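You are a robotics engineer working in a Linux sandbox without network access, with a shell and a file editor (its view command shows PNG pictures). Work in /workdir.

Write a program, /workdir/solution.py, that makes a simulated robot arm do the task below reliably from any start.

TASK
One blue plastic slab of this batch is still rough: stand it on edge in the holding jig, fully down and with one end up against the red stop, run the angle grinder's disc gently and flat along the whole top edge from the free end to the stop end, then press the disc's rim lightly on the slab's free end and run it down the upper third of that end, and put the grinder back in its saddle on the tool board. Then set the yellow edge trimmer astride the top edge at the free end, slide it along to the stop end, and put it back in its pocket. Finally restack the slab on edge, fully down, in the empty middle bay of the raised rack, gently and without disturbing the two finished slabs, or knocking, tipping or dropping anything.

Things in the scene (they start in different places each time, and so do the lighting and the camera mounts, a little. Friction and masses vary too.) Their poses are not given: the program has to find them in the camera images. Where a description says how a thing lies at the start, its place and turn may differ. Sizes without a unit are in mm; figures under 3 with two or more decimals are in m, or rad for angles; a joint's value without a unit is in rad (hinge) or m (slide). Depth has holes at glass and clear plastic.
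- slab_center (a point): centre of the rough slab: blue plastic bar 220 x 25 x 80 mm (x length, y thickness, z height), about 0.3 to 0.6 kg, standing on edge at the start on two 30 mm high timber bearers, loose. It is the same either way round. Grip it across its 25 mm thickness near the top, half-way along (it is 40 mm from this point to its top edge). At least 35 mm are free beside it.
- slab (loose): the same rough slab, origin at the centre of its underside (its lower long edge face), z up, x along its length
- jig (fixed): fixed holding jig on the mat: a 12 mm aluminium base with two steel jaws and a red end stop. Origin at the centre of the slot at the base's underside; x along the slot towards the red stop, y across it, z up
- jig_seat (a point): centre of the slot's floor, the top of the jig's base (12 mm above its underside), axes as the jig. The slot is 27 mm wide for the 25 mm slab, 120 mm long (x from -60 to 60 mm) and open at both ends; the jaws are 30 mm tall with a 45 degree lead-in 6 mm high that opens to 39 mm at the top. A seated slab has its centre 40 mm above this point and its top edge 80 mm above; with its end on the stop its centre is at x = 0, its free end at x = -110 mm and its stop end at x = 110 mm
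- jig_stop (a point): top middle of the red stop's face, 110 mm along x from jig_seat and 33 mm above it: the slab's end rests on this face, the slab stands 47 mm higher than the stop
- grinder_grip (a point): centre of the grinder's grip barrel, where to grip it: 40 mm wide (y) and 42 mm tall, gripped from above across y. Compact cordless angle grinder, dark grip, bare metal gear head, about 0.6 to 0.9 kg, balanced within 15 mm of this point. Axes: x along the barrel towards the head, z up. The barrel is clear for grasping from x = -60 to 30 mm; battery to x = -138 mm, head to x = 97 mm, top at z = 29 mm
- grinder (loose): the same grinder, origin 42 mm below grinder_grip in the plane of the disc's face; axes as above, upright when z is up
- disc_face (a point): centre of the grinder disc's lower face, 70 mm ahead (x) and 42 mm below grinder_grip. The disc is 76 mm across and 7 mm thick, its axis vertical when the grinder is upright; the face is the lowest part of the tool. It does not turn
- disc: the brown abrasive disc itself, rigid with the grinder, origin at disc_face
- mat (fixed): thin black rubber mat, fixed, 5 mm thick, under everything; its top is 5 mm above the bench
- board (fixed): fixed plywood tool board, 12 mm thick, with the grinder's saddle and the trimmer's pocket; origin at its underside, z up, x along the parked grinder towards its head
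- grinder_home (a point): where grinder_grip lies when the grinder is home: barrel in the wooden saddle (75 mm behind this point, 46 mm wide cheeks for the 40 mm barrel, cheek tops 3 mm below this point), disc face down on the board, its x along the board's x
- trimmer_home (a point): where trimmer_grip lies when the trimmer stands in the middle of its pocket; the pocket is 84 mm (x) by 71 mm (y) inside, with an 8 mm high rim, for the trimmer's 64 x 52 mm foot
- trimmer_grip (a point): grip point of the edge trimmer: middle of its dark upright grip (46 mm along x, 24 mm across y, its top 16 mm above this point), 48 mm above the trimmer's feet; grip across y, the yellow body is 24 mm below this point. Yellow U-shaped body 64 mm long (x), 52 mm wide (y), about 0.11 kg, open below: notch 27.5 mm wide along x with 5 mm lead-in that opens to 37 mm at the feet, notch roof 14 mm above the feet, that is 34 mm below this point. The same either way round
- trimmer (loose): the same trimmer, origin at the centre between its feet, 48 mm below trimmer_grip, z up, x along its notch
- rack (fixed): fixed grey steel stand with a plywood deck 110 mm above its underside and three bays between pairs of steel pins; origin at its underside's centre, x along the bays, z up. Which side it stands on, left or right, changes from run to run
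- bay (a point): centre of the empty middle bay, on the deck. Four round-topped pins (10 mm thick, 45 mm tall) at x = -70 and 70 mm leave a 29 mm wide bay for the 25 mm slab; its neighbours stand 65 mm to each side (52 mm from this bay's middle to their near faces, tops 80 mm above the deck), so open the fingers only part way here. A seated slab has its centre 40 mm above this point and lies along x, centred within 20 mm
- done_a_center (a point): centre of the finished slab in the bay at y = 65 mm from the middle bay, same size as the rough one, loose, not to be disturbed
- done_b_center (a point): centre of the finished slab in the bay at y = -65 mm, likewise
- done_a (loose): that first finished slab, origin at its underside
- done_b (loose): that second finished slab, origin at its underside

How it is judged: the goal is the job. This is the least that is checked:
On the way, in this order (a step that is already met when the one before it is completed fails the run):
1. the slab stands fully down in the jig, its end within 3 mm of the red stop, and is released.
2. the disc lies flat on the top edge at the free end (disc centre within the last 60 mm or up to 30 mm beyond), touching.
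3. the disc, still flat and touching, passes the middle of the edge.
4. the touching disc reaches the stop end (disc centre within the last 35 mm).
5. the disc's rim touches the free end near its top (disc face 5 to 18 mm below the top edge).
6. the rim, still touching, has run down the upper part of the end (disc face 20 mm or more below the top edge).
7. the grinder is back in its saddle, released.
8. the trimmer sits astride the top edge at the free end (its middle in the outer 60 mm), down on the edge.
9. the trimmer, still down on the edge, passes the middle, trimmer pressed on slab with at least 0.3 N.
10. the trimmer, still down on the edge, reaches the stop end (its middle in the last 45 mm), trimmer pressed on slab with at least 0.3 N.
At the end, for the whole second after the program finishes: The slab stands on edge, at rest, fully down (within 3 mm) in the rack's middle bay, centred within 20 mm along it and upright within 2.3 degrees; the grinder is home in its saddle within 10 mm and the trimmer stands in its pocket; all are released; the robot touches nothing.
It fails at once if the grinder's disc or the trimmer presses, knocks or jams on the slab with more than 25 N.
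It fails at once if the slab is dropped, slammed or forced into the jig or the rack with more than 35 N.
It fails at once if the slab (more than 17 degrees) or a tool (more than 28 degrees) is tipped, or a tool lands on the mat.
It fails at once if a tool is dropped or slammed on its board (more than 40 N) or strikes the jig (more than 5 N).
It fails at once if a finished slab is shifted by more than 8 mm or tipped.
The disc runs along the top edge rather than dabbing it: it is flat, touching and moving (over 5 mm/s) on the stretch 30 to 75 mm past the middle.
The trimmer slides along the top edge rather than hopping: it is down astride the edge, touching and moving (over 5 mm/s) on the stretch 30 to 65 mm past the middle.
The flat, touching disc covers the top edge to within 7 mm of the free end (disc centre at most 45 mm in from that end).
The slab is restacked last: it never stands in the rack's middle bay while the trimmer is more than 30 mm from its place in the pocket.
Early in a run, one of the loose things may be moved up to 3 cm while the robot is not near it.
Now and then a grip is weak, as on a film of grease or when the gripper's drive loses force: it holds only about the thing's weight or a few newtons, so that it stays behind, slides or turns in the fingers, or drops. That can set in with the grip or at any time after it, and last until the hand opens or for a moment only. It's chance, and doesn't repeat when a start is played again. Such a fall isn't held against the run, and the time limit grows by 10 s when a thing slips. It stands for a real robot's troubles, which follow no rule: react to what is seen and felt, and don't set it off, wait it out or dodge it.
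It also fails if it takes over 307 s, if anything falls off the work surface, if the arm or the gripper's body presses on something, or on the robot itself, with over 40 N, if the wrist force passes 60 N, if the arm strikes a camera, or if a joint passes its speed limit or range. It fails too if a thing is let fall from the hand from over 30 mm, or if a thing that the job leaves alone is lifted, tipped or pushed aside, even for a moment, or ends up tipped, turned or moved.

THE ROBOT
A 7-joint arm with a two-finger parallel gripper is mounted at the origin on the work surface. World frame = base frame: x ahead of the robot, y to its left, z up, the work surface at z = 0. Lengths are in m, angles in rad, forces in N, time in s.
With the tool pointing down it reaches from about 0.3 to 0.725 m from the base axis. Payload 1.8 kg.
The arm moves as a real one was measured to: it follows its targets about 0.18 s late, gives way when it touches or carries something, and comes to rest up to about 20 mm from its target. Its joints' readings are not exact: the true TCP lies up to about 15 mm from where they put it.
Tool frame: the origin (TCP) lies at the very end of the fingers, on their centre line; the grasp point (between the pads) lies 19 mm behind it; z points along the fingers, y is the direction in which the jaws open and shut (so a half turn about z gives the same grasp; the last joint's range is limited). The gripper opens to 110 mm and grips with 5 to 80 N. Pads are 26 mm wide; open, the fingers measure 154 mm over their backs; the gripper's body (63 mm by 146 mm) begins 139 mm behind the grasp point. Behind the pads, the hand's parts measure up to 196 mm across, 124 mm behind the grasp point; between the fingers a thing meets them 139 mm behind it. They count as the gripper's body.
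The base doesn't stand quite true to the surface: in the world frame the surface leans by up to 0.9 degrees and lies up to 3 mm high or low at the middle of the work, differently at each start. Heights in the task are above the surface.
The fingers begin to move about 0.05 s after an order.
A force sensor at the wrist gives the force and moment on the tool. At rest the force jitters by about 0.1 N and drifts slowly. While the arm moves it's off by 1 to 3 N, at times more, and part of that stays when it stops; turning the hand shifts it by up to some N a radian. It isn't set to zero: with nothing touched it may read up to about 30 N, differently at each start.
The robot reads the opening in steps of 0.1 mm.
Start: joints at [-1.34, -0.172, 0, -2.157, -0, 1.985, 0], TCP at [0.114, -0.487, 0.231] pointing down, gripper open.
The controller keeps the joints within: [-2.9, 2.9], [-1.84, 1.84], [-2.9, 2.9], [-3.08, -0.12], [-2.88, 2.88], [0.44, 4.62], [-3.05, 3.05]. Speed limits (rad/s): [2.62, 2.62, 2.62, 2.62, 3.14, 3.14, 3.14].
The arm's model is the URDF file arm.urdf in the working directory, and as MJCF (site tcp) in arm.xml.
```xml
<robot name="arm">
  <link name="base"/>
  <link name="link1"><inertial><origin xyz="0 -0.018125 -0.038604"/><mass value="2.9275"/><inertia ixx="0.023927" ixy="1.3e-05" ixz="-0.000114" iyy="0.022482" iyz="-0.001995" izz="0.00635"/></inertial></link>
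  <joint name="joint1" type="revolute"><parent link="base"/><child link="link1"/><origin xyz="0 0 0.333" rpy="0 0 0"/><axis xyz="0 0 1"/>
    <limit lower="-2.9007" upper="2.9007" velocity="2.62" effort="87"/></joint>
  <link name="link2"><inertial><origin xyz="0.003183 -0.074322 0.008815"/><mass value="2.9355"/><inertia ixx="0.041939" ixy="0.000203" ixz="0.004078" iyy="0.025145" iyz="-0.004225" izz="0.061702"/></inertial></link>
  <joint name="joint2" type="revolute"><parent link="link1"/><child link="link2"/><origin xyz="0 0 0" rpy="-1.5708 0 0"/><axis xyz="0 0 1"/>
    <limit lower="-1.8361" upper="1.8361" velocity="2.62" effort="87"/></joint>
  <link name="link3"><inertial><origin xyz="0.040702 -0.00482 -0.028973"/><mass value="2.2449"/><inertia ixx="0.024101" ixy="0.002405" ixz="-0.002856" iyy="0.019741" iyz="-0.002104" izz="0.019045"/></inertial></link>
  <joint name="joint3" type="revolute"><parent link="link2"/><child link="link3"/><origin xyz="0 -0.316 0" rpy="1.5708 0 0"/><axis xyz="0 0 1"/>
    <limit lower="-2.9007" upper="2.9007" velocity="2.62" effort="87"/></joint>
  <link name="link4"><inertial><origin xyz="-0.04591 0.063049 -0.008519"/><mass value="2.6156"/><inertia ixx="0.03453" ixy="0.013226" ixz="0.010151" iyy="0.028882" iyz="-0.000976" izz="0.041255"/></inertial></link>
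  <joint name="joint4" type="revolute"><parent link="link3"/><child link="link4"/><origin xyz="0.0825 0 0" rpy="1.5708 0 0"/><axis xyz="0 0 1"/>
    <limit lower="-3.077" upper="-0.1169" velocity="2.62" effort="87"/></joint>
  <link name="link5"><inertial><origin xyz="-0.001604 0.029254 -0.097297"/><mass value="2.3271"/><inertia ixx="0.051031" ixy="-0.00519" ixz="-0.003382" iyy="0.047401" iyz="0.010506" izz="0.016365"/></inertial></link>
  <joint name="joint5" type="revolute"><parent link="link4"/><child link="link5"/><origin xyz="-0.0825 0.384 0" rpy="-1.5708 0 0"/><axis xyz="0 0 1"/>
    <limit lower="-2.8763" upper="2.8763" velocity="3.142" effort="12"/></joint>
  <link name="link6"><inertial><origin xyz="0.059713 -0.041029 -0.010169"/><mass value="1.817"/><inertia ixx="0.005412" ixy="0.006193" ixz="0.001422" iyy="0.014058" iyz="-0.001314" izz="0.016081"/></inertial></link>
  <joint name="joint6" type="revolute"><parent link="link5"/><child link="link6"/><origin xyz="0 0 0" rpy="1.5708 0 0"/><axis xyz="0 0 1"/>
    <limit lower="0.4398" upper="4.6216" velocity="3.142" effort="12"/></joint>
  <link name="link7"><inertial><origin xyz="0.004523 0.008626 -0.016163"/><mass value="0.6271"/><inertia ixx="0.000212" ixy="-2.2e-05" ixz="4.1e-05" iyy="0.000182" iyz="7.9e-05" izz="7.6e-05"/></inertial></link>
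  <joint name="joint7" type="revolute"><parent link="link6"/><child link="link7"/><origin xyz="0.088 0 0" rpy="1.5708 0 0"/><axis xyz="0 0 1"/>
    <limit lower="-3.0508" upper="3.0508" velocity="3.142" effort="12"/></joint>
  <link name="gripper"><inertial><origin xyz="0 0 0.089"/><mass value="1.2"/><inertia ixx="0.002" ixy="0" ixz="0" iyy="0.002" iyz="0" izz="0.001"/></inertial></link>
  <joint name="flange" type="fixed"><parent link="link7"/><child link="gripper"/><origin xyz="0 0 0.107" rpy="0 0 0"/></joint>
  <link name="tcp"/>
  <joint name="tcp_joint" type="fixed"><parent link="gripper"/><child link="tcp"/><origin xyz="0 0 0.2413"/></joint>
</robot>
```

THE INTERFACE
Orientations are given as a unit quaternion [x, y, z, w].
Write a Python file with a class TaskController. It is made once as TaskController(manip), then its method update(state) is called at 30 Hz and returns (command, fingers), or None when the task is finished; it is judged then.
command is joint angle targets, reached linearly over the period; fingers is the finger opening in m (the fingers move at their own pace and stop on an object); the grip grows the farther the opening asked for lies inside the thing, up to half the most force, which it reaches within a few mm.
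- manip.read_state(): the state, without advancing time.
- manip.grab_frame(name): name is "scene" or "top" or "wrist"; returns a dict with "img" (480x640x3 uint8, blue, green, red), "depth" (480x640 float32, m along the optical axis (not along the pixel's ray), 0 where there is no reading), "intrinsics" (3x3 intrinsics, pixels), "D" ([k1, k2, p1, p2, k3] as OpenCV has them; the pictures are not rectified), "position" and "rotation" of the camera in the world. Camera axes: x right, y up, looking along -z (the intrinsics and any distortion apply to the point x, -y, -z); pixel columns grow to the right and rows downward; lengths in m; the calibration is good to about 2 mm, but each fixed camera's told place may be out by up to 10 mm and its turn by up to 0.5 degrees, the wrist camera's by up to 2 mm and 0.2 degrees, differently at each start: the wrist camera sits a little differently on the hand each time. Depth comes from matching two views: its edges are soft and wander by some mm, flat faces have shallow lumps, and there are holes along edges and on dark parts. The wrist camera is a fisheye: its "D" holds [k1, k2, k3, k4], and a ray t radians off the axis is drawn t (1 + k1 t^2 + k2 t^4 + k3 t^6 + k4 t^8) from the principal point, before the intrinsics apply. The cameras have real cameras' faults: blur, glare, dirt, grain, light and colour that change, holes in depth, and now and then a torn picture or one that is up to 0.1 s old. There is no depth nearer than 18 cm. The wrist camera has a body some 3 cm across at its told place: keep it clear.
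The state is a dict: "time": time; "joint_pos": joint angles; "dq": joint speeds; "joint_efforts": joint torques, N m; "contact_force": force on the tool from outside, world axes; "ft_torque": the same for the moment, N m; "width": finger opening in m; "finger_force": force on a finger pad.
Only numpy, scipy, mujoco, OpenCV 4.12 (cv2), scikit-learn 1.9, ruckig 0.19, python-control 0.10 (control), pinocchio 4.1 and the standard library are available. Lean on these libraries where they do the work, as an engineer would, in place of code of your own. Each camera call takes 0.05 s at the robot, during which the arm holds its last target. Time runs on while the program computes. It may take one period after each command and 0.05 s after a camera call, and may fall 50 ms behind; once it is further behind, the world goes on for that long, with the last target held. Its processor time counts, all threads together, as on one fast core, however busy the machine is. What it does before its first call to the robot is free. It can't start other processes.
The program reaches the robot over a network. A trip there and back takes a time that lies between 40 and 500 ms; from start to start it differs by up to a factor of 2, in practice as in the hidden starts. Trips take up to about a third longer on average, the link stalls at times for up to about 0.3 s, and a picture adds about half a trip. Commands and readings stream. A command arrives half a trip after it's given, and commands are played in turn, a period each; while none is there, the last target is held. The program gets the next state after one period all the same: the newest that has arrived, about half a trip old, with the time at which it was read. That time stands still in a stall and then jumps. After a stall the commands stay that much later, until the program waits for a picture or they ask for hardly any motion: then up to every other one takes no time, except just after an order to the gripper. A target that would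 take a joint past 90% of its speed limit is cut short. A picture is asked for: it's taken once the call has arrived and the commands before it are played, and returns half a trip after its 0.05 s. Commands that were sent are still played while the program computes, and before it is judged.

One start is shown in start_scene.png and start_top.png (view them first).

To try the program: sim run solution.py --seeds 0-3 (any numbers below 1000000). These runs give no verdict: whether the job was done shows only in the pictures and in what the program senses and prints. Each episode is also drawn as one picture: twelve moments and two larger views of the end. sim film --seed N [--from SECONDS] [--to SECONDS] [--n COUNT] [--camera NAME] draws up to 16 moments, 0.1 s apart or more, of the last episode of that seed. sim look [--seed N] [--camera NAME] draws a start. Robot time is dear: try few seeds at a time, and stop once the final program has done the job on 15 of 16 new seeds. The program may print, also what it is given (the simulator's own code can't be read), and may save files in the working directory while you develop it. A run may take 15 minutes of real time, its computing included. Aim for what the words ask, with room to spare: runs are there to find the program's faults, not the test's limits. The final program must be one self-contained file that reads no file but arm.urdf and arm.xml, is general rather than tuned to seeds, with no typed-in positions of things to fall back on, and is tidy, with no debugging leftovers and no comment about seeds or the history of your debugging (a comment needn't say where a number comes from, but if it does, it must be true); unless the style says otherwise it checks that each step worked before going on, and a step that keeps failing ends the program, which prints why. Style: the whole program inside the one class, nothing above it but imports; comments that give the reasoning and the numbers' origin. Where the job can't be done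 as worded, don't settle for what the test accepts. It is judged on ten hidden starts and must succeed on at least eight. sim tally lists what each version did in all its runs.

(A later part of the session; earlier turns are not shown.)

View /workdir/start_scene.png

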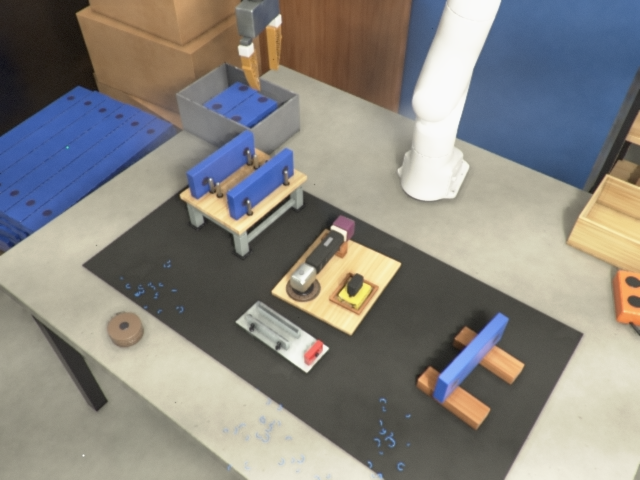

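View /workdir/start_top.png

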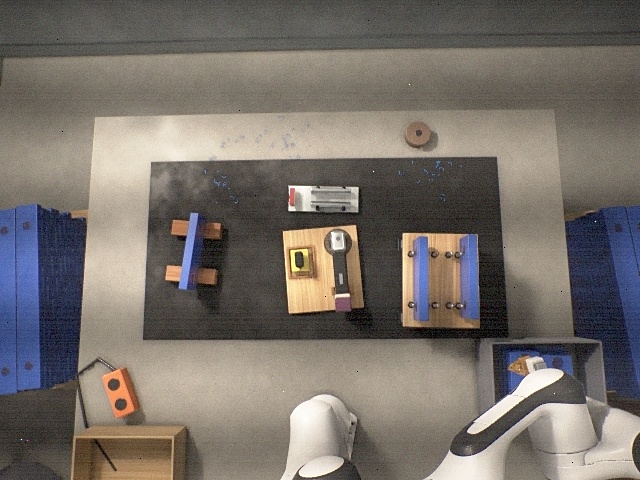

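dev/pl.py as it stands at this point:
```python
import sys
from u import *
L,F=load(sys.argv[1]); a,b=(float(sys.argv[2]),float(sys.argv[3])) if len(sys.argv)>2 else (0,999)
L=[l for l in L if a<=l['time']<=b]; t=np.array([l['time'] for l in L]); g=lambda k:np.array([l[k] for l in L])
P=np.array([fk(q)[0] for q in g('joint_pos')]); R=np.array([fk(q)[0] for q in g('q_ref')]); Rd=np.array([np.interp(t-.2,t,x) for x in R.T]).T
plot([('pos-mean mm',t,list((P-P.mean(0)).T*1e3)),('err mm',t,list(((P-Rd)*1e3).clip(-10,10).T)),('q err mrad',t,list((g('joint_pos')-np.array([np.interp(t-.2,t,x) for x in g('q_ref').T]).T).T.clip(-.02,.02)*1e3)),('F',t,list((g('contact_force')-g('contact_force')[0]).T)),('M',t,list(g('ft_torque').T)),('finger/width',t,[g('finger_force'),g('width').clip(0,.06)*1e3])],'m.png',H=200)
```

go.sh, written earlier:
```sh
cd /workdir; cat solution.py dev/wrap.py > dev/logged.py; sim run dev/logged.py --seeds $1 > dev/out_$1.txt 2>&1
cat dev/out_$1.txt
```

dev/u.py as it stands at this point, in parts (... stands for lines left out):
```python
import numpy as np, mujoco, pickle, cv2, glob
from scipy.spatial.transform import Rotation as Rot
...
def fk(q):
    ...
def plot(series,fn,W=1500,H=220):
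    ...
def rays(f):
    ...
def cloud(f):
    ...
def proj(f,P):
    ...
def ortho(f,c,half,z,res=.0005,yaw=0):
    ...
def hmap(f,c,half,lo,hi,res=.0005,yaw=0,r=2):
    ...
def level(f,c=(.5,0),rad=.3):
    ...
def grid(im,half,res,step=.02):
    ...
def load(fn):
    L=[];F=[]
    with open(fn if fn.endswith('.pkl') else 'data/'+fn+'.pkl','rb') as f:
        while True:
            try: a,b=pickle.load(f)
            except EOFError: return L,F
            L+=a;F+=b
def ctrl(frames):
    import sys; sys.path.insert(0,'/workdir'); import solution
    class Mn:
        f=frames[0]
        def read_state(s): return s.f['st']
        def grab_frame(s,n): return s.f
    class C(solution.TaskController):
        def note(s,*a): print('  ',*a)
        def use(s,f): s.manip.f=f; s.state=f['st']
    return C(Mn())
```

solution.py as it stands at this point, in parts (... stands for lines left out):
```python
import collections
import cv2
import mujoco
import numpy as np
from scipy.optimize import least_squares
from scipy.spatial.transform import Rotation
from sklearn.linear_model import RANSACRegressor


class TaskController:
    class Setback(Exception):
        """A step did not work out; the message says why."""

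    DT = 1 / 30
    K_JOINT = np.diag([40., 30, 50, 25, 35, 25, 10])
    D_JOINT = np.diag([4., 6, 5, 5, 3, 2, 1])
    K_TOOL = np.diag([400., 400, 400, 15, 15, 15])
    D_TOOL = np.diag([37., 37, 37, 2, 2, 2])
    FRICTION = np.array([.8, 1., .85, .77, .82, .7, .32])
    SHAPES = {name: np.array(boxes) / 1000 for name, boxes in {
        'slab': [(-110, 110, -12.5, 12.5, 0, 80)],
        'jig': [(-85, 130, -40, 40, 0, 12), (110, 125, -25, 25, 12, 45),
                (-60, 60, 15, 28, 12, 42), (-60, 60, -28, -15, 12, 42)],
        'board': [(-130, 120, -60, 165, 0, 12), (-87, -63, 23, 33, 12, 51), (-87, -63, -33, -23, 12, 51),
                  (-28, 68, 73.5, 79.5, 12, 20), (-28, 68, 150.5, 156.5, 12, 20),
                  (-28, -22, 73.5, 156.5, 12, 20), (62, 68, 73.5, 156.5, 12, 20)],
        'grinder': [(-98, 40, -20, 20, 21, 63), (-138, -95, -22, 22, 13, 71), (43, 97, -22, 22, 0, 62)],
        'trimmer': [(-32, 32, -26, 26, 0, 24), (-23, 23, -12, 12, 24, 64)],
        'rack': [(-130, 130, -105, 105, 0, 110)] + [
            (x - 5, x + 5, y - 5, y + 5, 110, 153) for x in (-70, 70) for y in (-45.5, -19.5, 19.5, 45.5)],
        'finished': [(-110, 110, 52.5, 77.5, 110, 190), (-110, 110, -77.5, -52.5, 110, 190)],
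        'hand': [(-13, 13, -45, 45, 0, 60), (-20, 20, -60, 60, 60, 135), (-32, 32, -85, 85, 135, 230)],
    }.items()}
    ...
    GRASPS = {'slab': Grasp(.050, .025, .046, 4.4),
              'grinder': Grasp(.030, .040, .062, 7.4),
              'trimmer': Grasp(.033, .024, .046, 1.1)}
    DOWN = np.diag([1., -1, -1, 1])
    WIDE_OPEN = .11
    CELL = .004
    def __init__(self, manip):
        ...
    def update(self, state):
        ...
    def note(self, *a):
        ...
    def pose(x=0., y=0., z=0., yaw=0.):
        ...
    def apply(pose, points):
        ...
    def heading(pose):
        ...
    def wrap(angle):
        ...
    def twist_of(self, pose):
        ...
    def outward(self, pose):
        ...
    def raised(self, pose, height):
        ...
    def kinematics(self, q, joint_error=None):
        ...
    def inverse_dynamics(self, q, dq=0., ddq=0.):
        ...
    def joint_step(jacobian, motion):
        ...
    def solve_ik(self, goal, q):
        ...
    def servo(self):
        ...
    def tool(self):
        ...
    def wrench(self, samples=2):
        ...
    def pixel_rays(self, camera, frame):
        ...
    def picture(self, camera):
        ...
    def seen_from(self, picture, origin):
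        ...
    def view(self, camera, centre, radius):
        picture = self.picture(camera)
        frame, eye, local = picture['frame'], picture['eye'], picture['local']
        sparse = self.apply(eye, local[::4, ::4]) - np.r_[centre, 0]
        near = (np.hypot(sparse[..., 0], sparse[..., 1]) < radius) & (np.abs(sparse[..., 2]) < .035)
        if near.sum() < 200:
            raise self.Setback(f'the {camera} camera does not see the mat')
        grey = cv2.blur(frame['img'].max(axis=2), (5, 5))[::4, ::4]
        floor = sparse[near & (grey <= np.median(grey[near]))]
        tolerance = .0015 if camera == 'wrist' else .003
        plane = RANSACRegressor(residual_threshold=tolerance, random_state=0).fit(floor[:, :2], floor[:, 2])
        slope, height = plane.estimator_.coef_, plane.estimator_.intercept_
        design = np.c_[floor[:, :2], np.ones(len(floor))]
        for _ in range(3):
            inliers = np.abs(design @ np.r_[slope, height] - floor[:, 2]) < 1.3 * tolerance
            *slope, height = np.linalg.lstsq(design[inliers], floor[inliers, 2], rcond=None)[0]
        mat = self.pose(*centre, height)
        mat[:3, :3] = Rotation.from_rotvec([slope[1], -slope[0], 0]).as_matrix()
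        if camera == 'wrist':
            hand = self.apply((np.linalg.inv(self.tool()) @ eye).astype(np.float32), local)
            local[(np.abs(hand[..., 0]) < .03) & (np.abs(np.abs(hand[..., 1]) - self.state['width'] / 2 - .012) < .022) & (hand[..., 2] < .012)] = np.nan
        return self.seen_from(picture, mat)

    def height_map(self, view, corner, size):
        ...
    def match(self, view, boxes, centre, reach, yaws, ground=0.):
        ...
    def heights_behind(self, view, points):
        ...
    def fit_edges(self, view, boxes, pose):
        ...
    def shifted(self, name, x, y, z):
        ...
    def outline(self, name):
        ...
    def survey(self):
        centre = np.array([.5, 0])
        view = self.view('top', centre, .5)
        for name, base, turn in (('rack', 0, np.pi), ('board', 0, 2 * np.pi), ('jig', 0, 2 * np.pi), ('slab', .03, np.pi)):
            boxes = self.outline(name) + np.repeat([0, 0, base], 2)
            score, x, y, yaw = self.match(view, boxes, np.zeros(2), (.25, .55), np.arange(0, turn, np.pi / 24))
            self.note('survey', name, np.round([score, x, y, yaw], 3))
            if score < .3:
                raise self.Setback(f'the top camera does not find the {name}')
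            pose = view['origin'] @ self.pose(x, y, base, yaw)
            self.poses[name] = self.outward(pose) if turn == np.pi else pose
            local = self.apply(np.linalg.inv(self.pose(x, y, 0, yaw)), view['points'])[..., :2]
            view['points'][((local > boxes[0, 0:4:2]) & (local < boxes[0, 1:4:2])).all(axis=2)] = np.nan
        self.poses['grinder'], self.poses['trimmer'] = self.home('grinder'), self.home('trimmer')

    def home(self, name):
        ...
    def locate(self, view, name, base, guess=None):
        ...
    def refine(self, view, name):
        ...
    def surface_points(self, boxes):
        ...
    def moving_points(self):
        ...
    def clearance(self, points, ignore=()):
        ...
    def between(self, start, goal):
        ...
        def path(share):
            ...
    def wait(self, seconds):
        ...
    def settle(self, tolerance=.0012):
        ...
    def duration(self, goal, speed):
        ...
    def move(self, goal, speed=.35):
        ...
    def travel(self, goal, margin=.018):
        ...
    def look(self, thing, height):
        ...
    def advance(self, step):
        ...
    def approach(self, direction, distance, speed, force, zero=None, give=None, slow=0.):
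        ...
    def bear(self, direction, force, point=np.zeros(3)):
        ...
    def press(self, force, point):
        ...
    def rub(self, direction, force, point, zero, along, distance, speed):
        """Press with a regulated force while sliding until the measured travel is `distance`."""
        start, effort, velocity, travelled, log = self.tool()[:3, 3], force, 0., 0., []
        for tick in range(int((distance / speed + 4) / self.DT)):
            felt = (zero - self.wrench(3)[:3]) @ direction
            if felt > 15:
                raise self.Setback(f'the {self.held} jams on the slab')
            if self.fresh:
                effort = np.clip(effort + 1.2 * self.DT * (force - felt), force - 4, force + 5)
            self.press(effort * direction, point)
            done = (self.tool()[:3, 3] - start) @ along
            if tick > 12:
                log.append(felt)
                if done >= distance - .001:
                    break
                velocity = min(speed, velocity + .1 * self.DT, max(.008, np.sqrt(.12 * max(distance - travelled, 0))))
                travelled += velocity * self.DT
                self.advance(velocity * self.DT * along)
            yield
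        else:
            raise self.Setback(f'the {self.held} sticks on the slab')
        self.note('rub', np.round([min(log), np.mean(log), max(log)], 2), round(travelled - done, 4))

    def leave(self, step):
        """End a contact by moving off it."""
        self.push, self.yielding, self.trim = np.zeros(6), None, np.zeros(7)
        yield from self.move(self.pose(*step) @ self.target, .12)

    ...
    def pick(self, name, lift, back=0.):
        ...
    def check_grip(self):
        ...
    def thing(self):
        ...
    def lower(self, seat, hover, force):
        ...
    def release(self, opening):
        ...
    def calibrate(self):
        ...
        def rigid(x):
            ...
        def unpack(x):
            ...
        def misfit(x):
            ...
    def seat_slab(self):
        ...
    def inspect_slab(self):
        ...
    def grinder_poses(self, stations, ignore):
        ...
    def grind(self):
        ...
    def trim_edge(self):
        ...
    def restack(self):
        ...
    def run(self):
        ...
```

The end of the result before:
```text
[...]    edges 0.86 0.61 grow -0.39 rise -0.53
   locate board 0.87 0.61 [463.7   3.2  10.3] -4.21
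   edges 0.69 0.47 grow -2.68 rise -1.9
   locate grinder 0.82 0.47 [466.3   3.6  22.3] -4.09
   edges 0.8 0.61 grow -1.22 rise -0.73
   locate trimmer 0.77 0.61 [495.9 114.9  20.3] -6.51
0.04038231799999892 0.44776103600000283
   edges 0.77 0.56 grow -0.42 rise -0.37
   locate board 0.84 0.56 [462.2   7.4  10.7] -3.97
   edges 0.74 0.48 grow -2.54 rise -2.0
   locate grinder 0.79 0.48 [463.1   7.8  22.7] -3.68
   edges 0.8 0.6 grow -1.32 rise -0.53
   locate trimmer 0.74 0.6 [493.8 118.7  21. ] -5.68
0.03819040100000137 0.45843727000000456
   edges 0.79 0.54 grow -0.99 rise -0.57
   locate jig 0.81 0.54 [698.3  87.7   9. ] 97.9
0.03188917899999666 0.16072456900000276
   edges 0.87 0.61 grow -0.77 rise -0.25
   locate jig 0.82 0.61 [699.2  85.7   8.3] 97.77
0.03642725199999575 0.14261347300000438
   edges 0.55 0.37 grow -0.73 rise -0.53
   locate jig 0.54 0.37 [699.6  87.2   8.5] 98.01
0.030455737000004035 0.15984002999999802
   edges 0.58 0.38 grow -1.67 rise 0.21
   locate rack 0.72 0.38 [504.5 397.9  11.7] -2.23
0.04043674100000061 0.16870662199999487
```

```bash
cd /workdir; time bash dev/go.sh 4-7 | grep -v -e survey -e 'travel' -e refine -e locate
```

```text
seed 4: ran (133.75 s, 3.5 s of it while the program computed)
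  peaks (forces smoothed over 0.04 s; joint_speed as a share of its limit): {'wrist_N': 9.7, 'joint_speed': 0.55}
  printed:
    data/r_1799217235832
seed 5: ran (130.6 s, 3.47 s of it while the program computed)
  peaks (forces smoothed over 0.04 s; joint_speed as a share of its limit): {'wrist_N': 8.39, 'joint_speed': 0.54}
  printed:
    data/r_1799217236431
seed 6: ran (131.41 s, 3.48 s of it while the program computed)
  peaks (forces smoothed over 0.04 s; joint_speed as a share of its limit): {'wrist_N': 10.42, 'joint_speed': 0.55}
  printed:
    data/r_1799217236117
seed 7: ran (127.77 s, 3.57 s of it while the program computed)
  peaks (forces smoothed over 0.04 s; joint_speed as a share of its limit): {'wrist_N': 10.31, 'joint_speed': 0.54}
  printed:
    data/r_1799217236003
seed 4 drawn, picture: /workdir/pics/film_23_4.png
seed 5 drawn, picture: /workdir/pics/film_23_5.png
seed 6 drawn, picture: /workdir/pics/film_23_6.png
seed 7 drawn, picture: /workdir/pics/film_23_7.png
4 run
== data/r_1799217235832
16.3 calib [ 6.   6.9 -4.  21.9 -9.7 -0.4 -1.  -0.  -0.2  0.7  0.1 10.8 -3.4  8.8] cost 3.8 1.8
23.3 grip slab 0.022940000000000002 39.994691267470444 [ 0.2  0.  51.1] [ 0.47  0.68 -0.83  0.18 -0.12 -0.02]
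24.2 load [ 0.18  0.15 -4.74 -0.01 -0.    0.  ] 0.022940000000000002 39.99639517765672
24.4 in hand [1.  0.  0.1] pitch -0.04
28.4 in hand [1.  0.  0.1] pitch -0.01
31.7 lower True [ 0.5 -0.6  0.2] [-1.   0.2  4.4]
33.9 stop True [ 0.2  0.3 12.3]
36.8 slab in jig [ 1.1  0.5 12. ]
39.4 on board [-1.3  0.3  0. ]
43.5 grip grinder 0.037944 40.00214408724787 [ 0.5  0.3 30.6] [-0.08  0.38  0.1   0.11  0.02 -0.09]
44.6 load [-0.14  0.21 -7.21  0.01 -0.02 -0.  ] 0.037944 39.99881367810303
44.8 in hand [ 2.2  0.  -0.3] pitch -1.29
44.8 grinder yaw -90.0 0.029233772431566385
47.6 in hand [-0.4  0.   0.3] pitch 0.77
49.8 touch True [ 0.6 -0.2 -1.4]
56.2 rub [3.09 4.07 4.75] 0.0033
56.8 in hand [ 0.1  0.  -0.7] pitch -1.11
56.8 grinder yaw 29.999999999999996 0.026509151965992205
63.5 touch True [ 0.4  7.7 -1.5]
66.1 rub [2.95 3.55 4.17] 0.0035
66.7 in hand [0.  0.  0.4] pitch -0.07
72.6 in hand [-0.1  0.   0.2] pitch 1.02
76.2 lower True [0.6 0.1 0.3] [-1.7  0.1  6.7]
79.4 on board [-0.5 -0.3 -0. ]
81.8 slab in jig [ 0.1  0.4 12. ]
84.3 on board [ 2.2 -2.2  0. ]
88.3 grip trimmer 0.021948000000000002 39.98746320310602 [ 0.4 -0.1 33.7] [ 0.02 -0.19  0.38 -0.04  0.    0.01]
89.2 load [ 0.   -0.21 -0.9  -0.01  0.01 -0.  ] 0.021948000000000002 39.98745029181009
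89.5 in hand [0.4 0.  0.3] pitch 0.22
93.1 in hand [0.5 0.  0. ] pitch -0.96
95.6 lower True [-0.   0.1  0.2] [-0.5  0.2  3.2]
101.5 rub [2.3  3.65 4.66] 0.0039
104.9 in hand [-1.2  0.  -0.1] pitch 1.27
107.4 lower True [ 0.4 -0.   0. ] [-1.6 -0.2  3.8]
110.2 on board [ 0.2 -0.1 -0. ]
116.6 slab in jig [ 0.5  0.8 12. ]
120.1 grip slab 0.022940000000000002 39.99971150181409 [ 0.2  0.2 51.4] [-0.51 -0.04  0.25  0.02  0.17 -0.04]
121.5 load [ 0.04  0.11 -4.88  0.01 -0.01  0.  ] 0.022940000000000002 39.998269951431666
121.8 in hand [1. 0. 0.] pitch -0.05
125.9 in hand [0.1 0.  0. ] pitch -0.21
129.6 lower True [ 0.6 -0.  -0.1] [-1.   0.5  4.4]
132.3 in rack [  0.9  -0.  110. ]
== data/r_1799217236431
18.8 calib [ 6.2  6.4 -5.6 23.1 -8.1 -1.5 -1.4 -0.   0.6 -0.5 -0.1  3.5 13.3  0.7] cost 4.7 1.9
26.2 grip slab 0.022940000000000002 39.991710914255236 [ 0.  -0.4 50.8] [ 0.42  0.8  -0.34  0.22 -0.1   0.01]
27.1 load [ 0.26  0.28 -3.82  0.01  0.01 -0.01] 0.022940000000000002 39.99242116600726
27.3 in hand [1.1 0.  0.1] pitch -0.22
30.9 in hand [0.3 0.  0.3] pitch 0.32
34.1 lower True [-0.  -0.1 -0.2] [-1.1 -0.1  4.5]
36.2 stop True [-0.5  0.4 11.9]
39.5 slab in jig [ 0.5  0.  12. ]
41.8 on board [-6.4  1.   0. ]
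46.2 grip grinder 0.037944 40.00196136246814 [ 0.4 -0.2 30.7] [-0.54  0.11  0.86  0.04  0.19 -0.09]
47.3 load [-0.05  0.19 -6.33  0.01  0.01 -0.  ] 0.037944 39.99556088123427
47.5 in hand [-1.1  0.  -0.9] pitch -1.55
47.5 grinder yaw -50.0 0.02894766988648563
50.2 in hand [-0.2  0.   0.1] pitch 0.4
52.4 touch True [ 0.5 -0.2 -1. ]
58.9 rub [3.29 4.11 4.82] 0.0035
59.6 in hand [-0.3  0.   0.4] pitch 0.51
59.6 grinder yaw -90.0 0.0512131221569788
63.5 touch True [ 0.1  9.4 -1. ]
66.1 rub [2.2  2.84 3.77] 0.0033
66.6 in hand [ 0.4  0.  -0. ] pitch 0.11
68.7 in hand [-0.1  0.   0.3] pitch 0.23
72.3 lower True [ 0.4 -0.4  0.2] [-1.2 -0.3  4.1]
75.3 on board [-3.3 -0.8  0. ]
77.6 slab in jig [ 1.1  0.3 12. ]
80.0 on board [ 0.8 -3.   0. ]
83.9 grip trimmer 0.021948000000000002 39.99995135791323 [ 0.4 -0.5 33.6] [ 0.18 -0.06  0.06 -0.01 -0.03 -0.  ]
84.8 load [-0.   -0.01 -1.15 -0.   -0.01 -0.01] 0.021948000000000002 39.99992697229118
85.1 in hand [0.7 0.  0.4] pitch -0.4
88.1 in hand [-0.3  0.   0. ] pitch 0.5
91.0 lower True [-0.1 -0.1 -0.2] [-0.3 -0.3  2.5]
96.8 rub [2.61 3.59 4.88] 0.0042
100.3 in hand [-0.  0. -0.] pitch 0.07
102.7 lower True [ 0.  -0.3 -0.3] [-1.8  0.1  5. ]
105.6 on board [ 0.3 -0.6  0. ]
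112.3 slab in jig [-0.2  0.3 12. ]
115.8 grip slab 0.022940000000000002 39.997782613331765 [-0.3  0.3 51.1] [-0.83 -0.13  0.37 -0.03  0.28  0.01]
117.2 load [ 0.06  0.01 -3.94 -0.   -0.    0.01] 0.022940000000000002 39.997780331718786
117.5 in hand [0.6 0.  0.1] pitch -0.15
122.1 in hand [0.3 0.  0.3] pitch 0.38
126.4 lower True [ 1. -0. -1.] [-1.  -0.8  4.6]
129.2 in rack [  2.8  -0.8 110. ]
== data/r_1799217236117
15.9 calib [ 7.2  6.7 -4.8 22.2 -7.7  0.  -1.4 -0.  -0.3  0.8  0.  12.4  2.6 10.6] cost 3.5 1.8
23.5 grip slab 0.022940000000000002 39.99105141507698 [ 0.2 -0.4 51.2] [-0.19  0.23 -0.5   0.05  0.01 -0.01]
24.4 load [ 0.04  0.03 -3.82 -0.02  0.01  0.01] 0.022940000000000002 39.99229338587156
24.7 in hand [ 2.5  0.  -0.2] pitch -0.06
28.7 in hand [-0.4  0.  -0. ] pitch -0.11
32.1 lower True [ 0.1 -0.3  0.7] [-0.9  0.2  4.2]
34.2 stop True [-0.6  0.6 12.7]
37.0 slab in jig [ 0.8  0.7 12. ]
39.5 on board [-1.   0.6  0. ]
43.8 grip grinder 0.037944 39.99910014743364 [ 0.4 -0.  30.8] [ 0.75  0.35  0.13  0.11 -0.19 -0.16]
45.0 load [ 0.13 -0.01 -8.19 -0.01 -0.05 -0.01] 0.037944 39.97445310047624
45.3 in hand [ 0.9  0.  -0.2] pitch -0.67
45.3 grinder yaw -90.0 0.029114499416895326
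48.8 in hand [ 0.3  0.  -0.5] pitch -0.57
50.9 touch True [ 1.   0.3 -0.5]
57.5 rub [3.44 4.07 4.88] 0.0044
58.2 in hand [-0.   0.   0.4] pitch 0.98
58.2 grinder yaw -100.0 0.0541597364524531
62.4 touch True [-0.7 10.8 -0.6]
64.9 rub [2.97 3.42 3.88] 0.0033
65.5 in hand [-0.2  0.  -0.1] pitch 0.39
68.2 in hand [0.3 0.  0. ] pitch 0.29
72.1 lower True [ 0.1 -0.5  0.6] [-1.2 -0.1  4.7]
75.2 on board [ 0.7 -1.2 -0. ]
77.6 slab in jig [ 0.7  0.6 12. ]
80.2 on board [ 6.8 -1.   0. ]
83.6 grip trimmer 0.021948000000000002 39.993465255865885 [ 0.4 -0.5 33.8] [-0.12 -0.04  0.36 -0.03  0.01 -0.  ]
84.5 load [-0.04 -0.12 -1.07 -0.    0.01  0.  ] 0.021948000000000002 39.99351952912548
84.7 in hand [ 0.9  0.  -0.2] pitch -0.69
88.3 in hand [-0.5  0.   0.1] pitch 0.9
90.9 lower True [0.  0.1 0.4] [-0.6 -0.3  3.2]
96.9 rub [2.23 3.55 4.52] 0.0053
100.6 in hand [ 0.1  0.  -0.2] pitch -0.16
103.5 lower True [ 0.4 -0.7  0.2] [-0.8 -0.4  3.1]
106.4 on board [ 0.8 -1.1  0. ]
113.6 slab in jig [ 0.7  0.5 12. ]
117.2 grip slab 0.022940000000000002 39.99691940666253 [-0.3  0.3 51.7] [-0.36 -0.22  0.03 -0.03  0.18 -0.01]
118.7 load [ 0.14 -0.11 -3.9  -0.01 -0.01 -0.  ] 0.022940000000000002 39.996679826003856
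118.9 in hand [ 0.9  0.  -0.4] pitch 0.14
123.7 in hand [-1.9  0.  -0.2] pitch -0.24
127.3 lower True [ 0.3 -0.1  0.7] [-0.6  0.8  4.2]
130.0 in rack [-1.9e+00 -1.0e-01  1.1e+02]
== data/r_1799217236003
18.6 calib [ 7.3  6.1 -1.9 22.7 -9.8  0.1 -0.4  0.   0.7  1.8  0.1  1.9 12.3 -7.8] cost 4.3 1.9
26.7 grip slab 0.022940000000000002 39.99659918112002 [-0.1 -0.  51.1] [ 0.02  0.31 -0.56  0.12 -0.01 -0.02]
27.6 load [ 0.04 -0.05 -3.69 -0.    0.   -0.01] 0.022940000000000002 39.99641107807179
27.8 in hand [-1.   0.  -0.7] pitch 0.02
30.7 in hand [0.  0.  0.1] pitch -0.08
34.0 lower True [-0.5 -0.9  0.4] [-0.8 -0.1  4.3]
36.3 stop True [ 2.4  0.3 12.6]
39.1 slab in jig [ 1.3  0.7 12. ]
41.3 on board [0.8 0.2 0. ]
45.7 grip grinder 0.037944 40.002254444470964 [-0.1 -0.1 29.2] [ 0.17  0.43  0.21  0.17  0.03 -0.1 ]
46.7 load [ 0.43  0.11 -7.99  0.01 -0.05 -0.01] 0.037944 39.994666324691934
47.1 in hand [ 2.3  0.  -0.9] pitch -1.42
47.1 grinder yaw -80.0 0.028849569595831626
49.7 in hand [-0.4  0.   0.4] pitch 0.74
51.8 touch True [ 0.8 -0.4 -0.6]
58.1 rub [3.3  4.04 4.78] 0.0021
58.7 in hand [-0.3  0.   0.3] pitch 0.48
58.7 grinder yaw -90.0 0.05398330959379174
63.2 touch True [ 2.2  9.2 -0.6]
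65.7 rub [2.39 2.95 3.51] 0.0033
66.3 in hand [ 0.3  0.  -0.5] pitch -0.52
69.4 in hand [ 0.2  0.  -0.4] pitch -0.3
72.3 lower True [ 0.8 -0.2  1.3] [-0.9 -0.5  5. ]
75.3 on board [ 0.9 -0.4 -0. ]
77.5 slab in jig [ 1.5  0.6 12. ]
79.7 on board [-3.3  1.2  0. ]
83.2 grip trimmer 0.021948000000000002 39.991095486984705 [ 0.4 -0.2 33.7] [ 0.   -0.19 -0.13 -0.   -0.04 -0.01]
84.1 load [-0.22 -0.16 -0.87 -0.01  0.01 -0.01] 0.021948000000000002 39.99097134837939
84.3 in hand [ 0.6  0.  -0.1] pitch -0.22
87.8 in hand [-0.4  0.   0.2] pitch 0.72
90.4 lower True [ 0.2 -0.1  0.4] [-0.8 -0.2  3.2]
96.2 rub [2.96 3.6  4.23] 0.0037
99.5 in hand [ 0.3  0.  -0.2] pitch -0.53
101.6 lower True [ 0.4 -0.3  0.1] [-0.3 -0.1  3.4]
104.4 on board [ 1.3 -0.4  0. ]
110.5 slab in jig [ 1.3  0.8 12. ]
114.0 grip slab 0.022940000000000002 39.99531221192598 [-0.2  0.1 51.5] [-0.49  0.08 -0.42  0.01  0.15 -0.  ]
115.5 load [-0.07  0.1  -3.56  0.01  0.02  0.  ] 0.022940000000000002 39.9960711781754
115.7 in hand [ 0.9  0.  -0.5] pitch 0.11
119.9 in hand [ 0.1  0.  -0. ] pitch -0.1
123.6 lower True [ 0.3 -0.1  0.6] [-1.1 -1.   4.3]
126.3 in rack [ -0.3  -0.4 110. ]

real	2m47.172s
user	0m0.060s
sys	0m0.028s
```

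```bash
cd /workdir; cat > dev/a11.py <<'E'
from u import *
import itertools
for r in ['r_1799217235832','r_1799217236431','r_1799217236117','r_1799217236003','r_1799216956648']:
    L,F=load(r)
    for h,g in itertools.groupby(L,lambda l:l['held']):
        g=list(g)
        if h: w=np.array([l['width'] for l in g])*1e3; f=np.array([l['finger_force'] for l in g]); print(h,len(g)//30,(w.min()-w[0]).round(2),(w.max()-w[0]).round(2),f.min().round(1),f.max().round(1),end=' | ')
    t=np.array([l['time'] for l in L]); print((np.diff(t)==0).sum())
E
python dev/a11.py; python dev/pl.py r_1799217236117 42 75
```

View /workdir/m.png

```bash
cd /workdir; sim film --seed 4 --from 50 --to 68 --n 12 --camera scene
```

```text
slab 10 0.0 0.0 40.0 40.0 | grinder 31 0.0 0.0 40.0 40.0 | trimmer 18 0.0 0.0 40.0 40.0 | slab 9 0.0 0.0 40.0 40.0 | 29
slab 9 0.0 0.0 40.0 40.0 | grinder 25 0.0 0.0 40.0 40.0 | trimmer 18 0.0 0.0 40.0 40.0 | slab 10 0.0 0.0 40.0 40.0 | 38
slab 10 0.0 0.0 40.0 40.0 | grinder 27 0.0 0.0 40.0 40.0 | trimmer 19 0.0 0.0 40.0 40.0 | slab 9 0.0 0.0 40.0 40.0 | 52
slab 9 0.0 0.0 40.0 40.0 | grinder 25 0.0 0.0 40.0 40.0 | trimmer 17 0.0 0.0 40.0 40.0 | slab 9 0.0 0.0 40.0 40.0 | 27
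slab 9 0.0 0.0 40.0 40.0 | grinder 26 0.0 0.0 40.0 40.0 | trimmer 18 0.0 0.0 40.0 40.0 | slab 11 0.0 0.0 40.0 40.0 | 31
```

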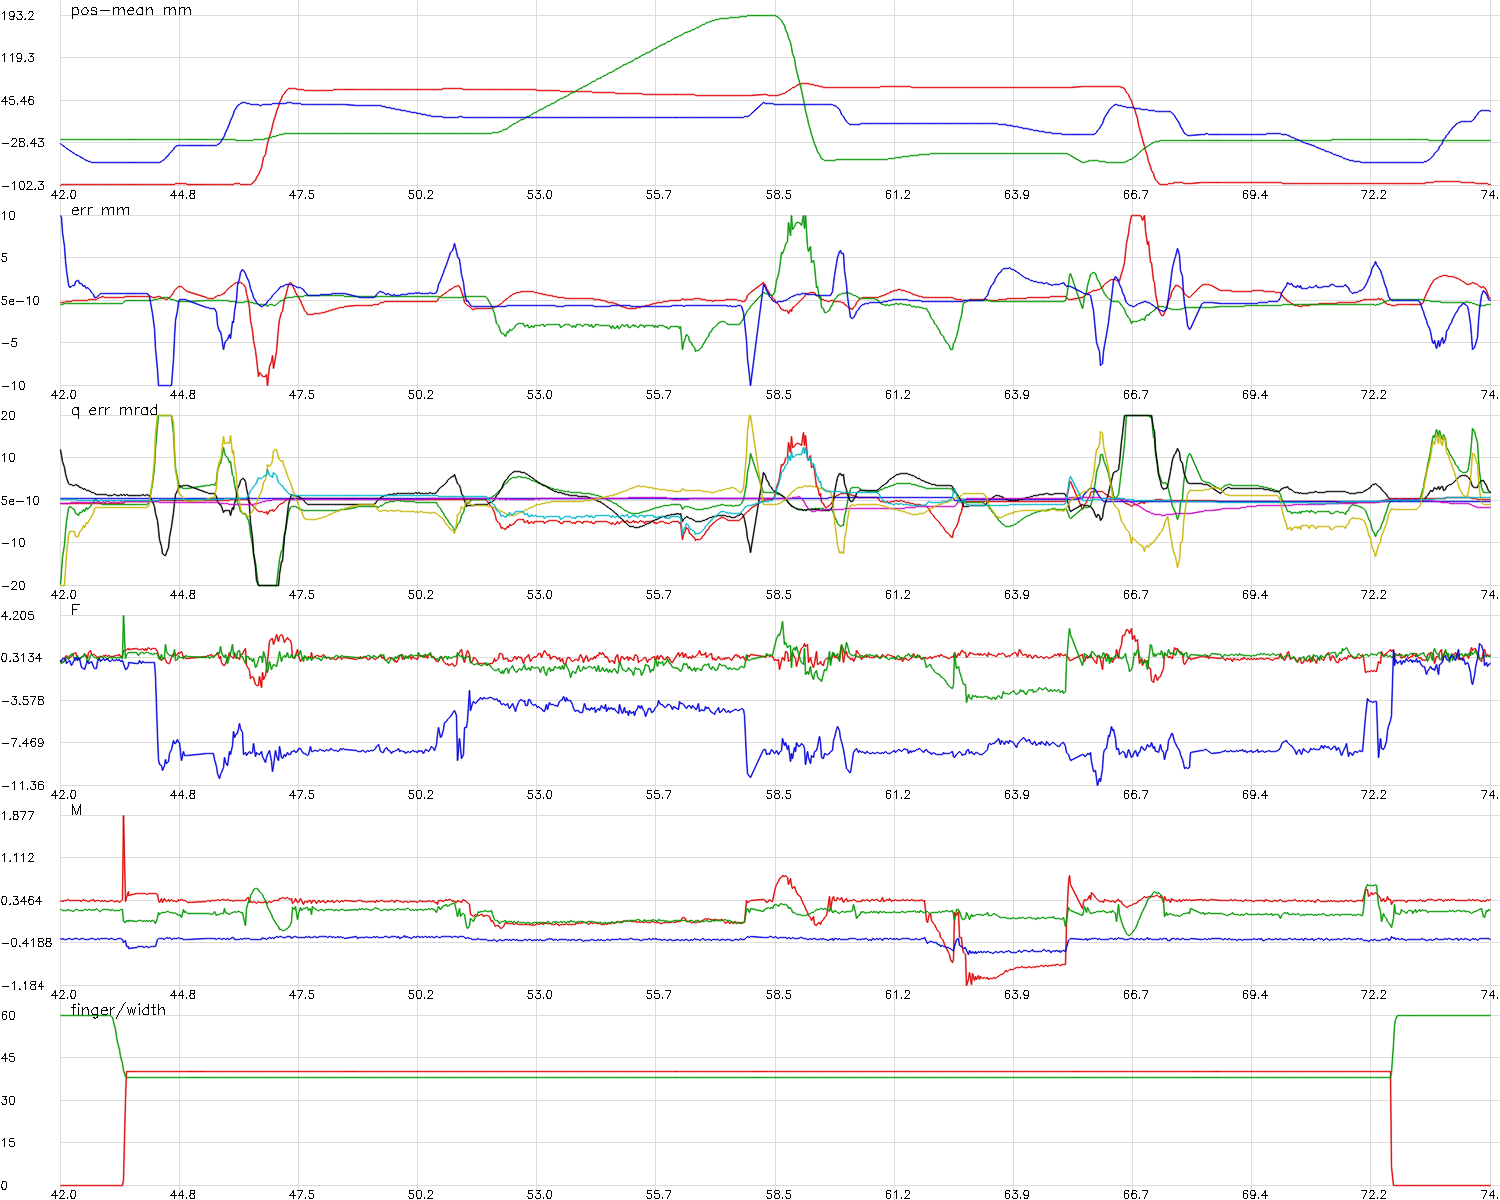

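```text
picture: /workdir/pics/part_0_4.png
```

View /workdir/pics/part_0_4.png

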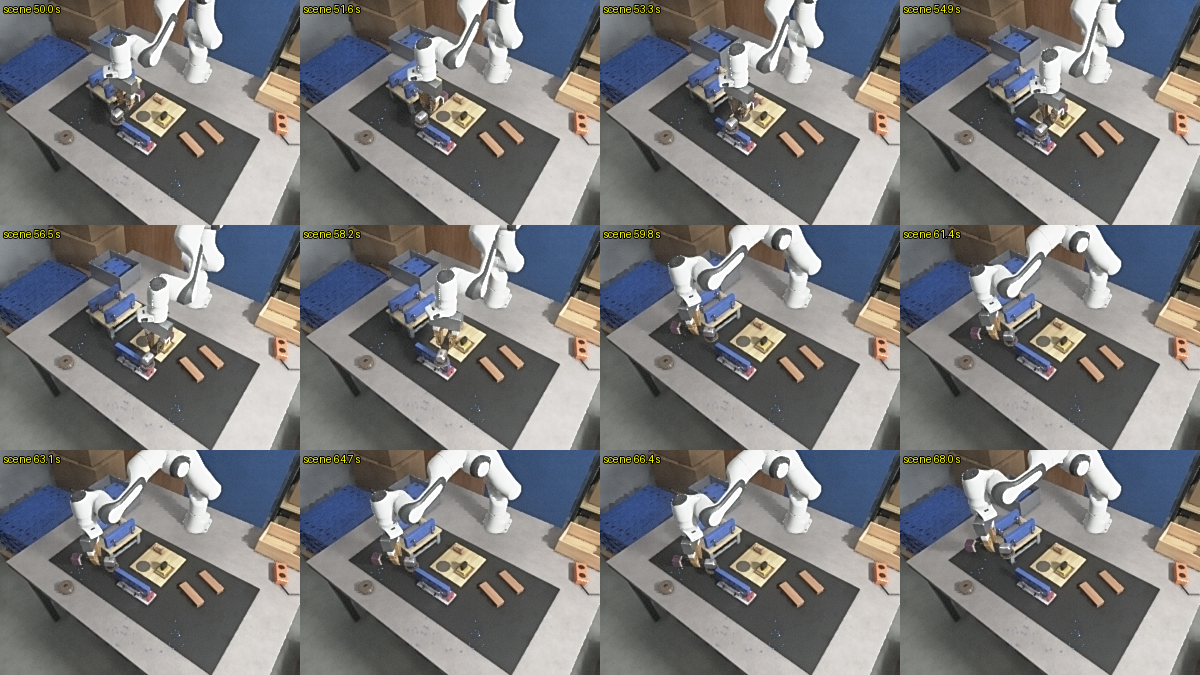

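```bash
cd /workdir; cp solution.py dev/v1.py; cat > solution.py <<'E'
import collections
import functools

import cv2
import mujoco
import numpy as np
from scipy.optimize import least_squares
from scipy.spatial.transform import Rotation
from sklearn.linear_model import RANSACRegressor


class TaskController:
    """Deburrs the rough slab with the grinder and the trimmer, then restacks it.

    The job is a generator that moves `target`, the wanted tool pose, and yields once a period;
    `servo` turns that pose into joint targets. Things are found by their shapes in depth, which
    changing light hardly affects. Poses are 4 x 4 matrices, with the origins and axes of the task
    (the board's origin is put under grinder_home).
    """

    class Setback(Exception):
        """A step did not work out; the message says why."""

    DT = 1 / 30
    TRIES = 5

    # The arm acts as springs and dampers in the joints plus a Cartesian set at the flange. These,
    # the dry friction (N m) and the share of its weight that it leaves uncompensated were fitted
    # to its joint torques. It is soft, about 0.5 N/mm, so friction alone is worth several mm.
    K_JOINT = np.diag([40., 30, 50, 25, 35, 25, 10])
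    D_JOINT = np.diag([4., 6, 5, 5, 3, 2, 1])
    K_FLANGE = np.diag([400., 400, 400, 15, 15, 15])
    D_FLANGE = np.diag([37., 37, 37, 2, 2, 2])
    FRICTION = np.array([.8, 1., .85, .77, .82, .7, .32])
    SAG = .046
    FLANGE_TO_TCP = .2413   # from arm.urdf

    # Shapes as boxes (x0, x1, y0, y1, z0, z1), written in mm. The sizes that the task does not give
    # (jig base, board, deck, parts of the grinder) were measured in wrist camera pictures.
    SHAPES = {name: np.array(boxes) / 1000 for name, boxes in {
        'slab': [(-110, 110, -12.5, 12.5, 0, 80)],
        'grinder': [(-98, 40, -20, 20, 21, 63), (-138, -95, -22, 22, 13, 71), (43, 97, -22, 22, 0, 62)],
        'trimmer': [(-32, 32, -26, 26, 0, 24), (-23, 23, -12, 12, 24, 64)],
        'jig': [(-85, 130, -40, 40, 0, 12), (110, 125, -25, 25, 12, 45),
                (-60, 60, 15, 28, 12, 42), (-60, 60, -28, -15, 12, 42)],
        'board': [(-130, 120, -60, 165, 0, 12), (-87, -63, 23, 33, 12, 51), (-87, -63, -33, -23, 12, 51),
                  (-28, 68, 73.5, 79.5, 12, 20), (-28, 68, 150.5, 156.5, 12, 20),
                  (-28, -22, 73.5, 156.5, 12, 20), (62, 68, 73.5, 156.5, 12, 20)],
        'rack': [(-130, 130, -105, 105, 0, 110)] + [
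            (x - 5, x + 5, y - 5, y + 5, 110, 153) for x in (-70, 70) for y in (-45.5, -19.5, 19.5, 45.5)],
        # In the rack's frame; longer than a slab, as these can stand off centre in their bays.
        'finished slabs': [(-120, 120, 52.5, 77.5, 110, 190), (-120, 120, -77.5, -52.5, 110, 190)],
        'bearers': [(-110, 110, -90, 90, 0, 30)],   # the room that both take up
    }.items()}
    DISC = np.array([.07, 0, 0])
    DISC_RADIUS = .038

    # How the loose things are held.
    #   tcp: x and z of the fingertips in the thing's frame: about over its centre of mass, and
    #        shallow enough that its top stays beyond the wrist camera's 18 cm depth limit
    #   width, opening: thickness gripped, and an opening that clears the thing's neighbours
    #   weight: the middle of the task's range, N
    #   top, rear, front: height and x range of the flat top that the camera sees in the hand
    Grasp = collections.namedtuple('Grasp', 'tcp width opening weight top rear front')
    GRASPS = {'slab': Grasp((0, .05), .025, .044, 4.4, .08, -.07, .109),
              'grinder': Grasp((-.003, .03), .04, .062, 7.4, .0625, -.06, .095),
              'trimmer': Grasp((0, .033), .024, .046, 1.1, .064, -.016, .023)}

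    # Where a thing stands in a fixture, and a height above that which clears the fixture by 15 mm.
    Seat = collections.namedtuple('Seat', 'fixture offset hover')
    SEATS = {'jig': Seat('jig', (0, 0, .012), .05),
             'bay': Seat('rack', (0, 0, .11), .062),
             'grinder': Seat('board', (0, 0, .012), .045),
             'trimmer': Seat('board', (.02, .115, .012), .025)}

    DOWN = np.diag([1., -1, -1, 1])   # turns a z-up frame into a tool or optical frame
    WIDE_OPEN = .11
    CELL = .004   # height map cell, a little more than a top camera pixel on the mat

    def __init__(self, manip):
        self.manip = manip
        self.model = mujoco.MjModel.from_xml_path('arm.xml')
        self.data = mujoco.MjData(self.model)
        self.rays = {}
        self.poses = {}
        self.joint_error = np.zeros(7)
        self.mount = None   # wrist camera in the tool frame
        self.setbacks = 0

        self.held = None
        self.grip = None   # tool in the held thing's frame
        self.grip_width = None
        self.grip_sound = False
        self.refuges = []   # (pose, hover) where the held thing can be put down if its grip fails

        self.opening = self.WIDE_OPEN
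        self.weight = 0.
        self.push = np.zeros(6)
        self.yielding = np.zeros((6, 6))   # projects on the directions that a contact decides
        self.trim = np.zeros(7)

        self.state = manip.read_state()
        self.fresh = True
        self.states = collections.deque([self.state], 8)
        self.q_ref = np.array(self.state['joint_pos'])
        self.anchor(self.tool())
        self.job = self.run()

    def update(self, state):
        self.fresh = state['time'] > self.states[-1]['time']   # false while the link stalls
        self.state = state
        if self.fresh:
            self.states.append(state)
        try:
            trouble = self.grip_trouble()
            if trouble:
                self.job.throw(self.Setback(trouble))
            else:
                next(self.job)
        except StopIteration:
            print('The job is done.')
            return None
        except self.Setback as why:
            print(f'Stopped: {why}.')
            return None
        return self.servo(), self.opening

    # ------------------------------------------------------------------ the job

    def run(self):
        self.picture('wrist')   # taken at rest, it gives the camera's place on the hand
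        yield from self.move(self.raised(self.target, .03))
        yield from self.insist('finding the things', self.survey)
        yield from self.insist('seating the slab', self.seat_slab)
        yield from self.insist('grinding', self.use_tool, 'grinder', [self.grind_top, self.grind_end])
        yield from self.insist('trimming', self.use_tool, 'trimmer', [self.trim_top])
        yield from self.insist('restacking', self.restack)

    def insist(self, what, step, *args):
        """Try a step until it works. Each step looks first, so it goes on from wherever things are."""
        for attempt in range(self.TRIES + 1):
            try:
                if attempt:
                    yield from self.recover()
                if attempt < self.TRIES:
                    return (yield from step(*args))
            except self.Setback as why:
                reason = str(why)
                self.setbacks += 1
                print(f'{self.state["time"]:.0f} s, {what}: {reason}')
        raise self.Setback(f'{what} keeps failing: {reason}')

    def recover(self):
        """Get back to an empty hand in free air."""
        if self.held:
            self.grip_sound = False
            self.anchor(self.tool())
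            self.push = np.zeros(6)
            self.measure_grip()
            here = self.thing()[:2, 3]
            seat, hover = min(self.refuges, key=lambda refuge: np.linalg.norm(refuge[0][:2, 3] - here))
            # A thing that has turned in a weak grip is pressed flat by the firmer 7 N.
            yield from self.lower(seat, hover, 7)
            yield from self.release()
        else:
            self.anchor(self.tool())
            yield from self.leave((0, 0, .04 if self.target[2, 3] < .25 else 0))

    def seat_slab(self):
        yield from self.find('slab', 'jig')
        if self.slab_seated():
            return
        # Go in 8 mm short of the stop, then slide up to it with a light load on the floor.
        jig = self.seat('jig')
        entry, hover = jig @ self.pose(x=-.008), self.SEATS['jig'].hover
        yield from self.pick('slab', [(entry, hover)])
        yield from self.place(entry, hover)
        self.bear(-jig[:3, 2], 1.5)
        yield from self.wait(.5)
        yield from self.approach(jig[:3, 0], .028, .012, 4.5)
        yield from self.release()
        yield from self.find('slab', 'jig')
        if not self.slab_seated():
            raise self.Setback('the slab is not down against the stop')

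    def slab_seated(self):
        return self.stands_in('slab', 'jig', (.002, .003, .002))

    def use_tool(self, name, passes):
        """Make the passes that are still to do, and leave the tool at home."""
        if passes:
            if not self.stands_in(name, name, (.03, .03, .005)):
                yield from self.stow(name)
            yield from self.seat_slab()
            yield from self.find(name, 'board')
            yield from self.pick(name)
            while passes:
                yield from passes[0]()
                passes.pop(0)
            yield from self.place(self.seat(name), self.SEATS[name].hover)
            yield from self.release()
        yield from self.stow(name)

    def stow(self, name):
        # The grinder has to be within 10 mm; the trimmer has 9 mm of play each way in its pocket.
        yield from self.bring(name, name, (.007, .007, .003))

    def restack(self):
        # The bay has only 2 mm of play a side, and cannot be seen once the slab is in the hand.
        self.refine((yield from self.look(self.poses['rack'], .24)), 'rack')
        yield from self.bring('slab', 'bay', (.012, .004, .0025))

    def bring(self, name, seat, tolerance):
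        """See to it that a thing stands in a seat."""
        yield from self.find(name)
        if self.stands_in(name, seat, tolerance):
            return
        goal = self.seat(seat), self.SEATS[seat].hover
        yield from self.pick(name, [goal])
        yield from self.place(*goal)
        yield from self.release()
        yield from self.find(name)
        if not self.stands_in(name, seat, tolerance):
            raise self.Setback(f'the {name} does not stand where it was put')

    def seat(self, name):
        return self.poses[self.SEATS[name].fixture] @ self.pose(*self.SEATS[name].offset)

    def stands_in(self, name, seat, tolerance):
        relative = np.linalg.inv(self.seat(seat)) @ self.poses[name]
        return (np.abs(relative[:3, 3]) < tolerance).all() and self.tilt(relative) < .02

    def top_edge(self):
        """The middle of the seated slab's top edge, x towards the stop."""
        slab = self.poses['slab']
        flipped = slab[:3, 0] @ self.poses['jig'][:3, 0] < 0
        return slab @ self.pose(z=.08, yaw=np.pi * flipped)

    def grind_top(self):
        # The disc's centre runs from 10 mm inside one end to 10 mm inside the other, so its face
        # covers both ends. 4 N is well above the force noise, and too little to rock the slab.
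        edge = self.top_edge()
        along, up = edge[:3, 0], edge[:3, 2]
        start = self.grinder_stance([(x, 0) for x in np.linspace(-.1, .1, 9)])
        yield from self.travel(self.pose(*up * .016) @ start)
        yield from self.settle()
        self.check_grip()
        zero = self.force()
        yield from self.touch(-up, .016, .005, 2.5)
        yield from self.rub(-up, 4, zero, along, .2, .04, self.DISC)
        yield from self.leave(up * .02)
        self.check_grip()

    def grind_end(self):
        # The rim meets the end 11 mm below the edge and runs on to 29 mm, past the upper third.
        # 3 N: about 9 N would tip the lightest slab over the stop.
        edge = self.top_edge()
        along, up = edge[:3, 0], edge[:3, 2]
        x = -.11 - self.DISC_RADIUS
        start = self.grinder_stance([(x - .01, -.011), (x - .015, -.03), (x, -.03)])
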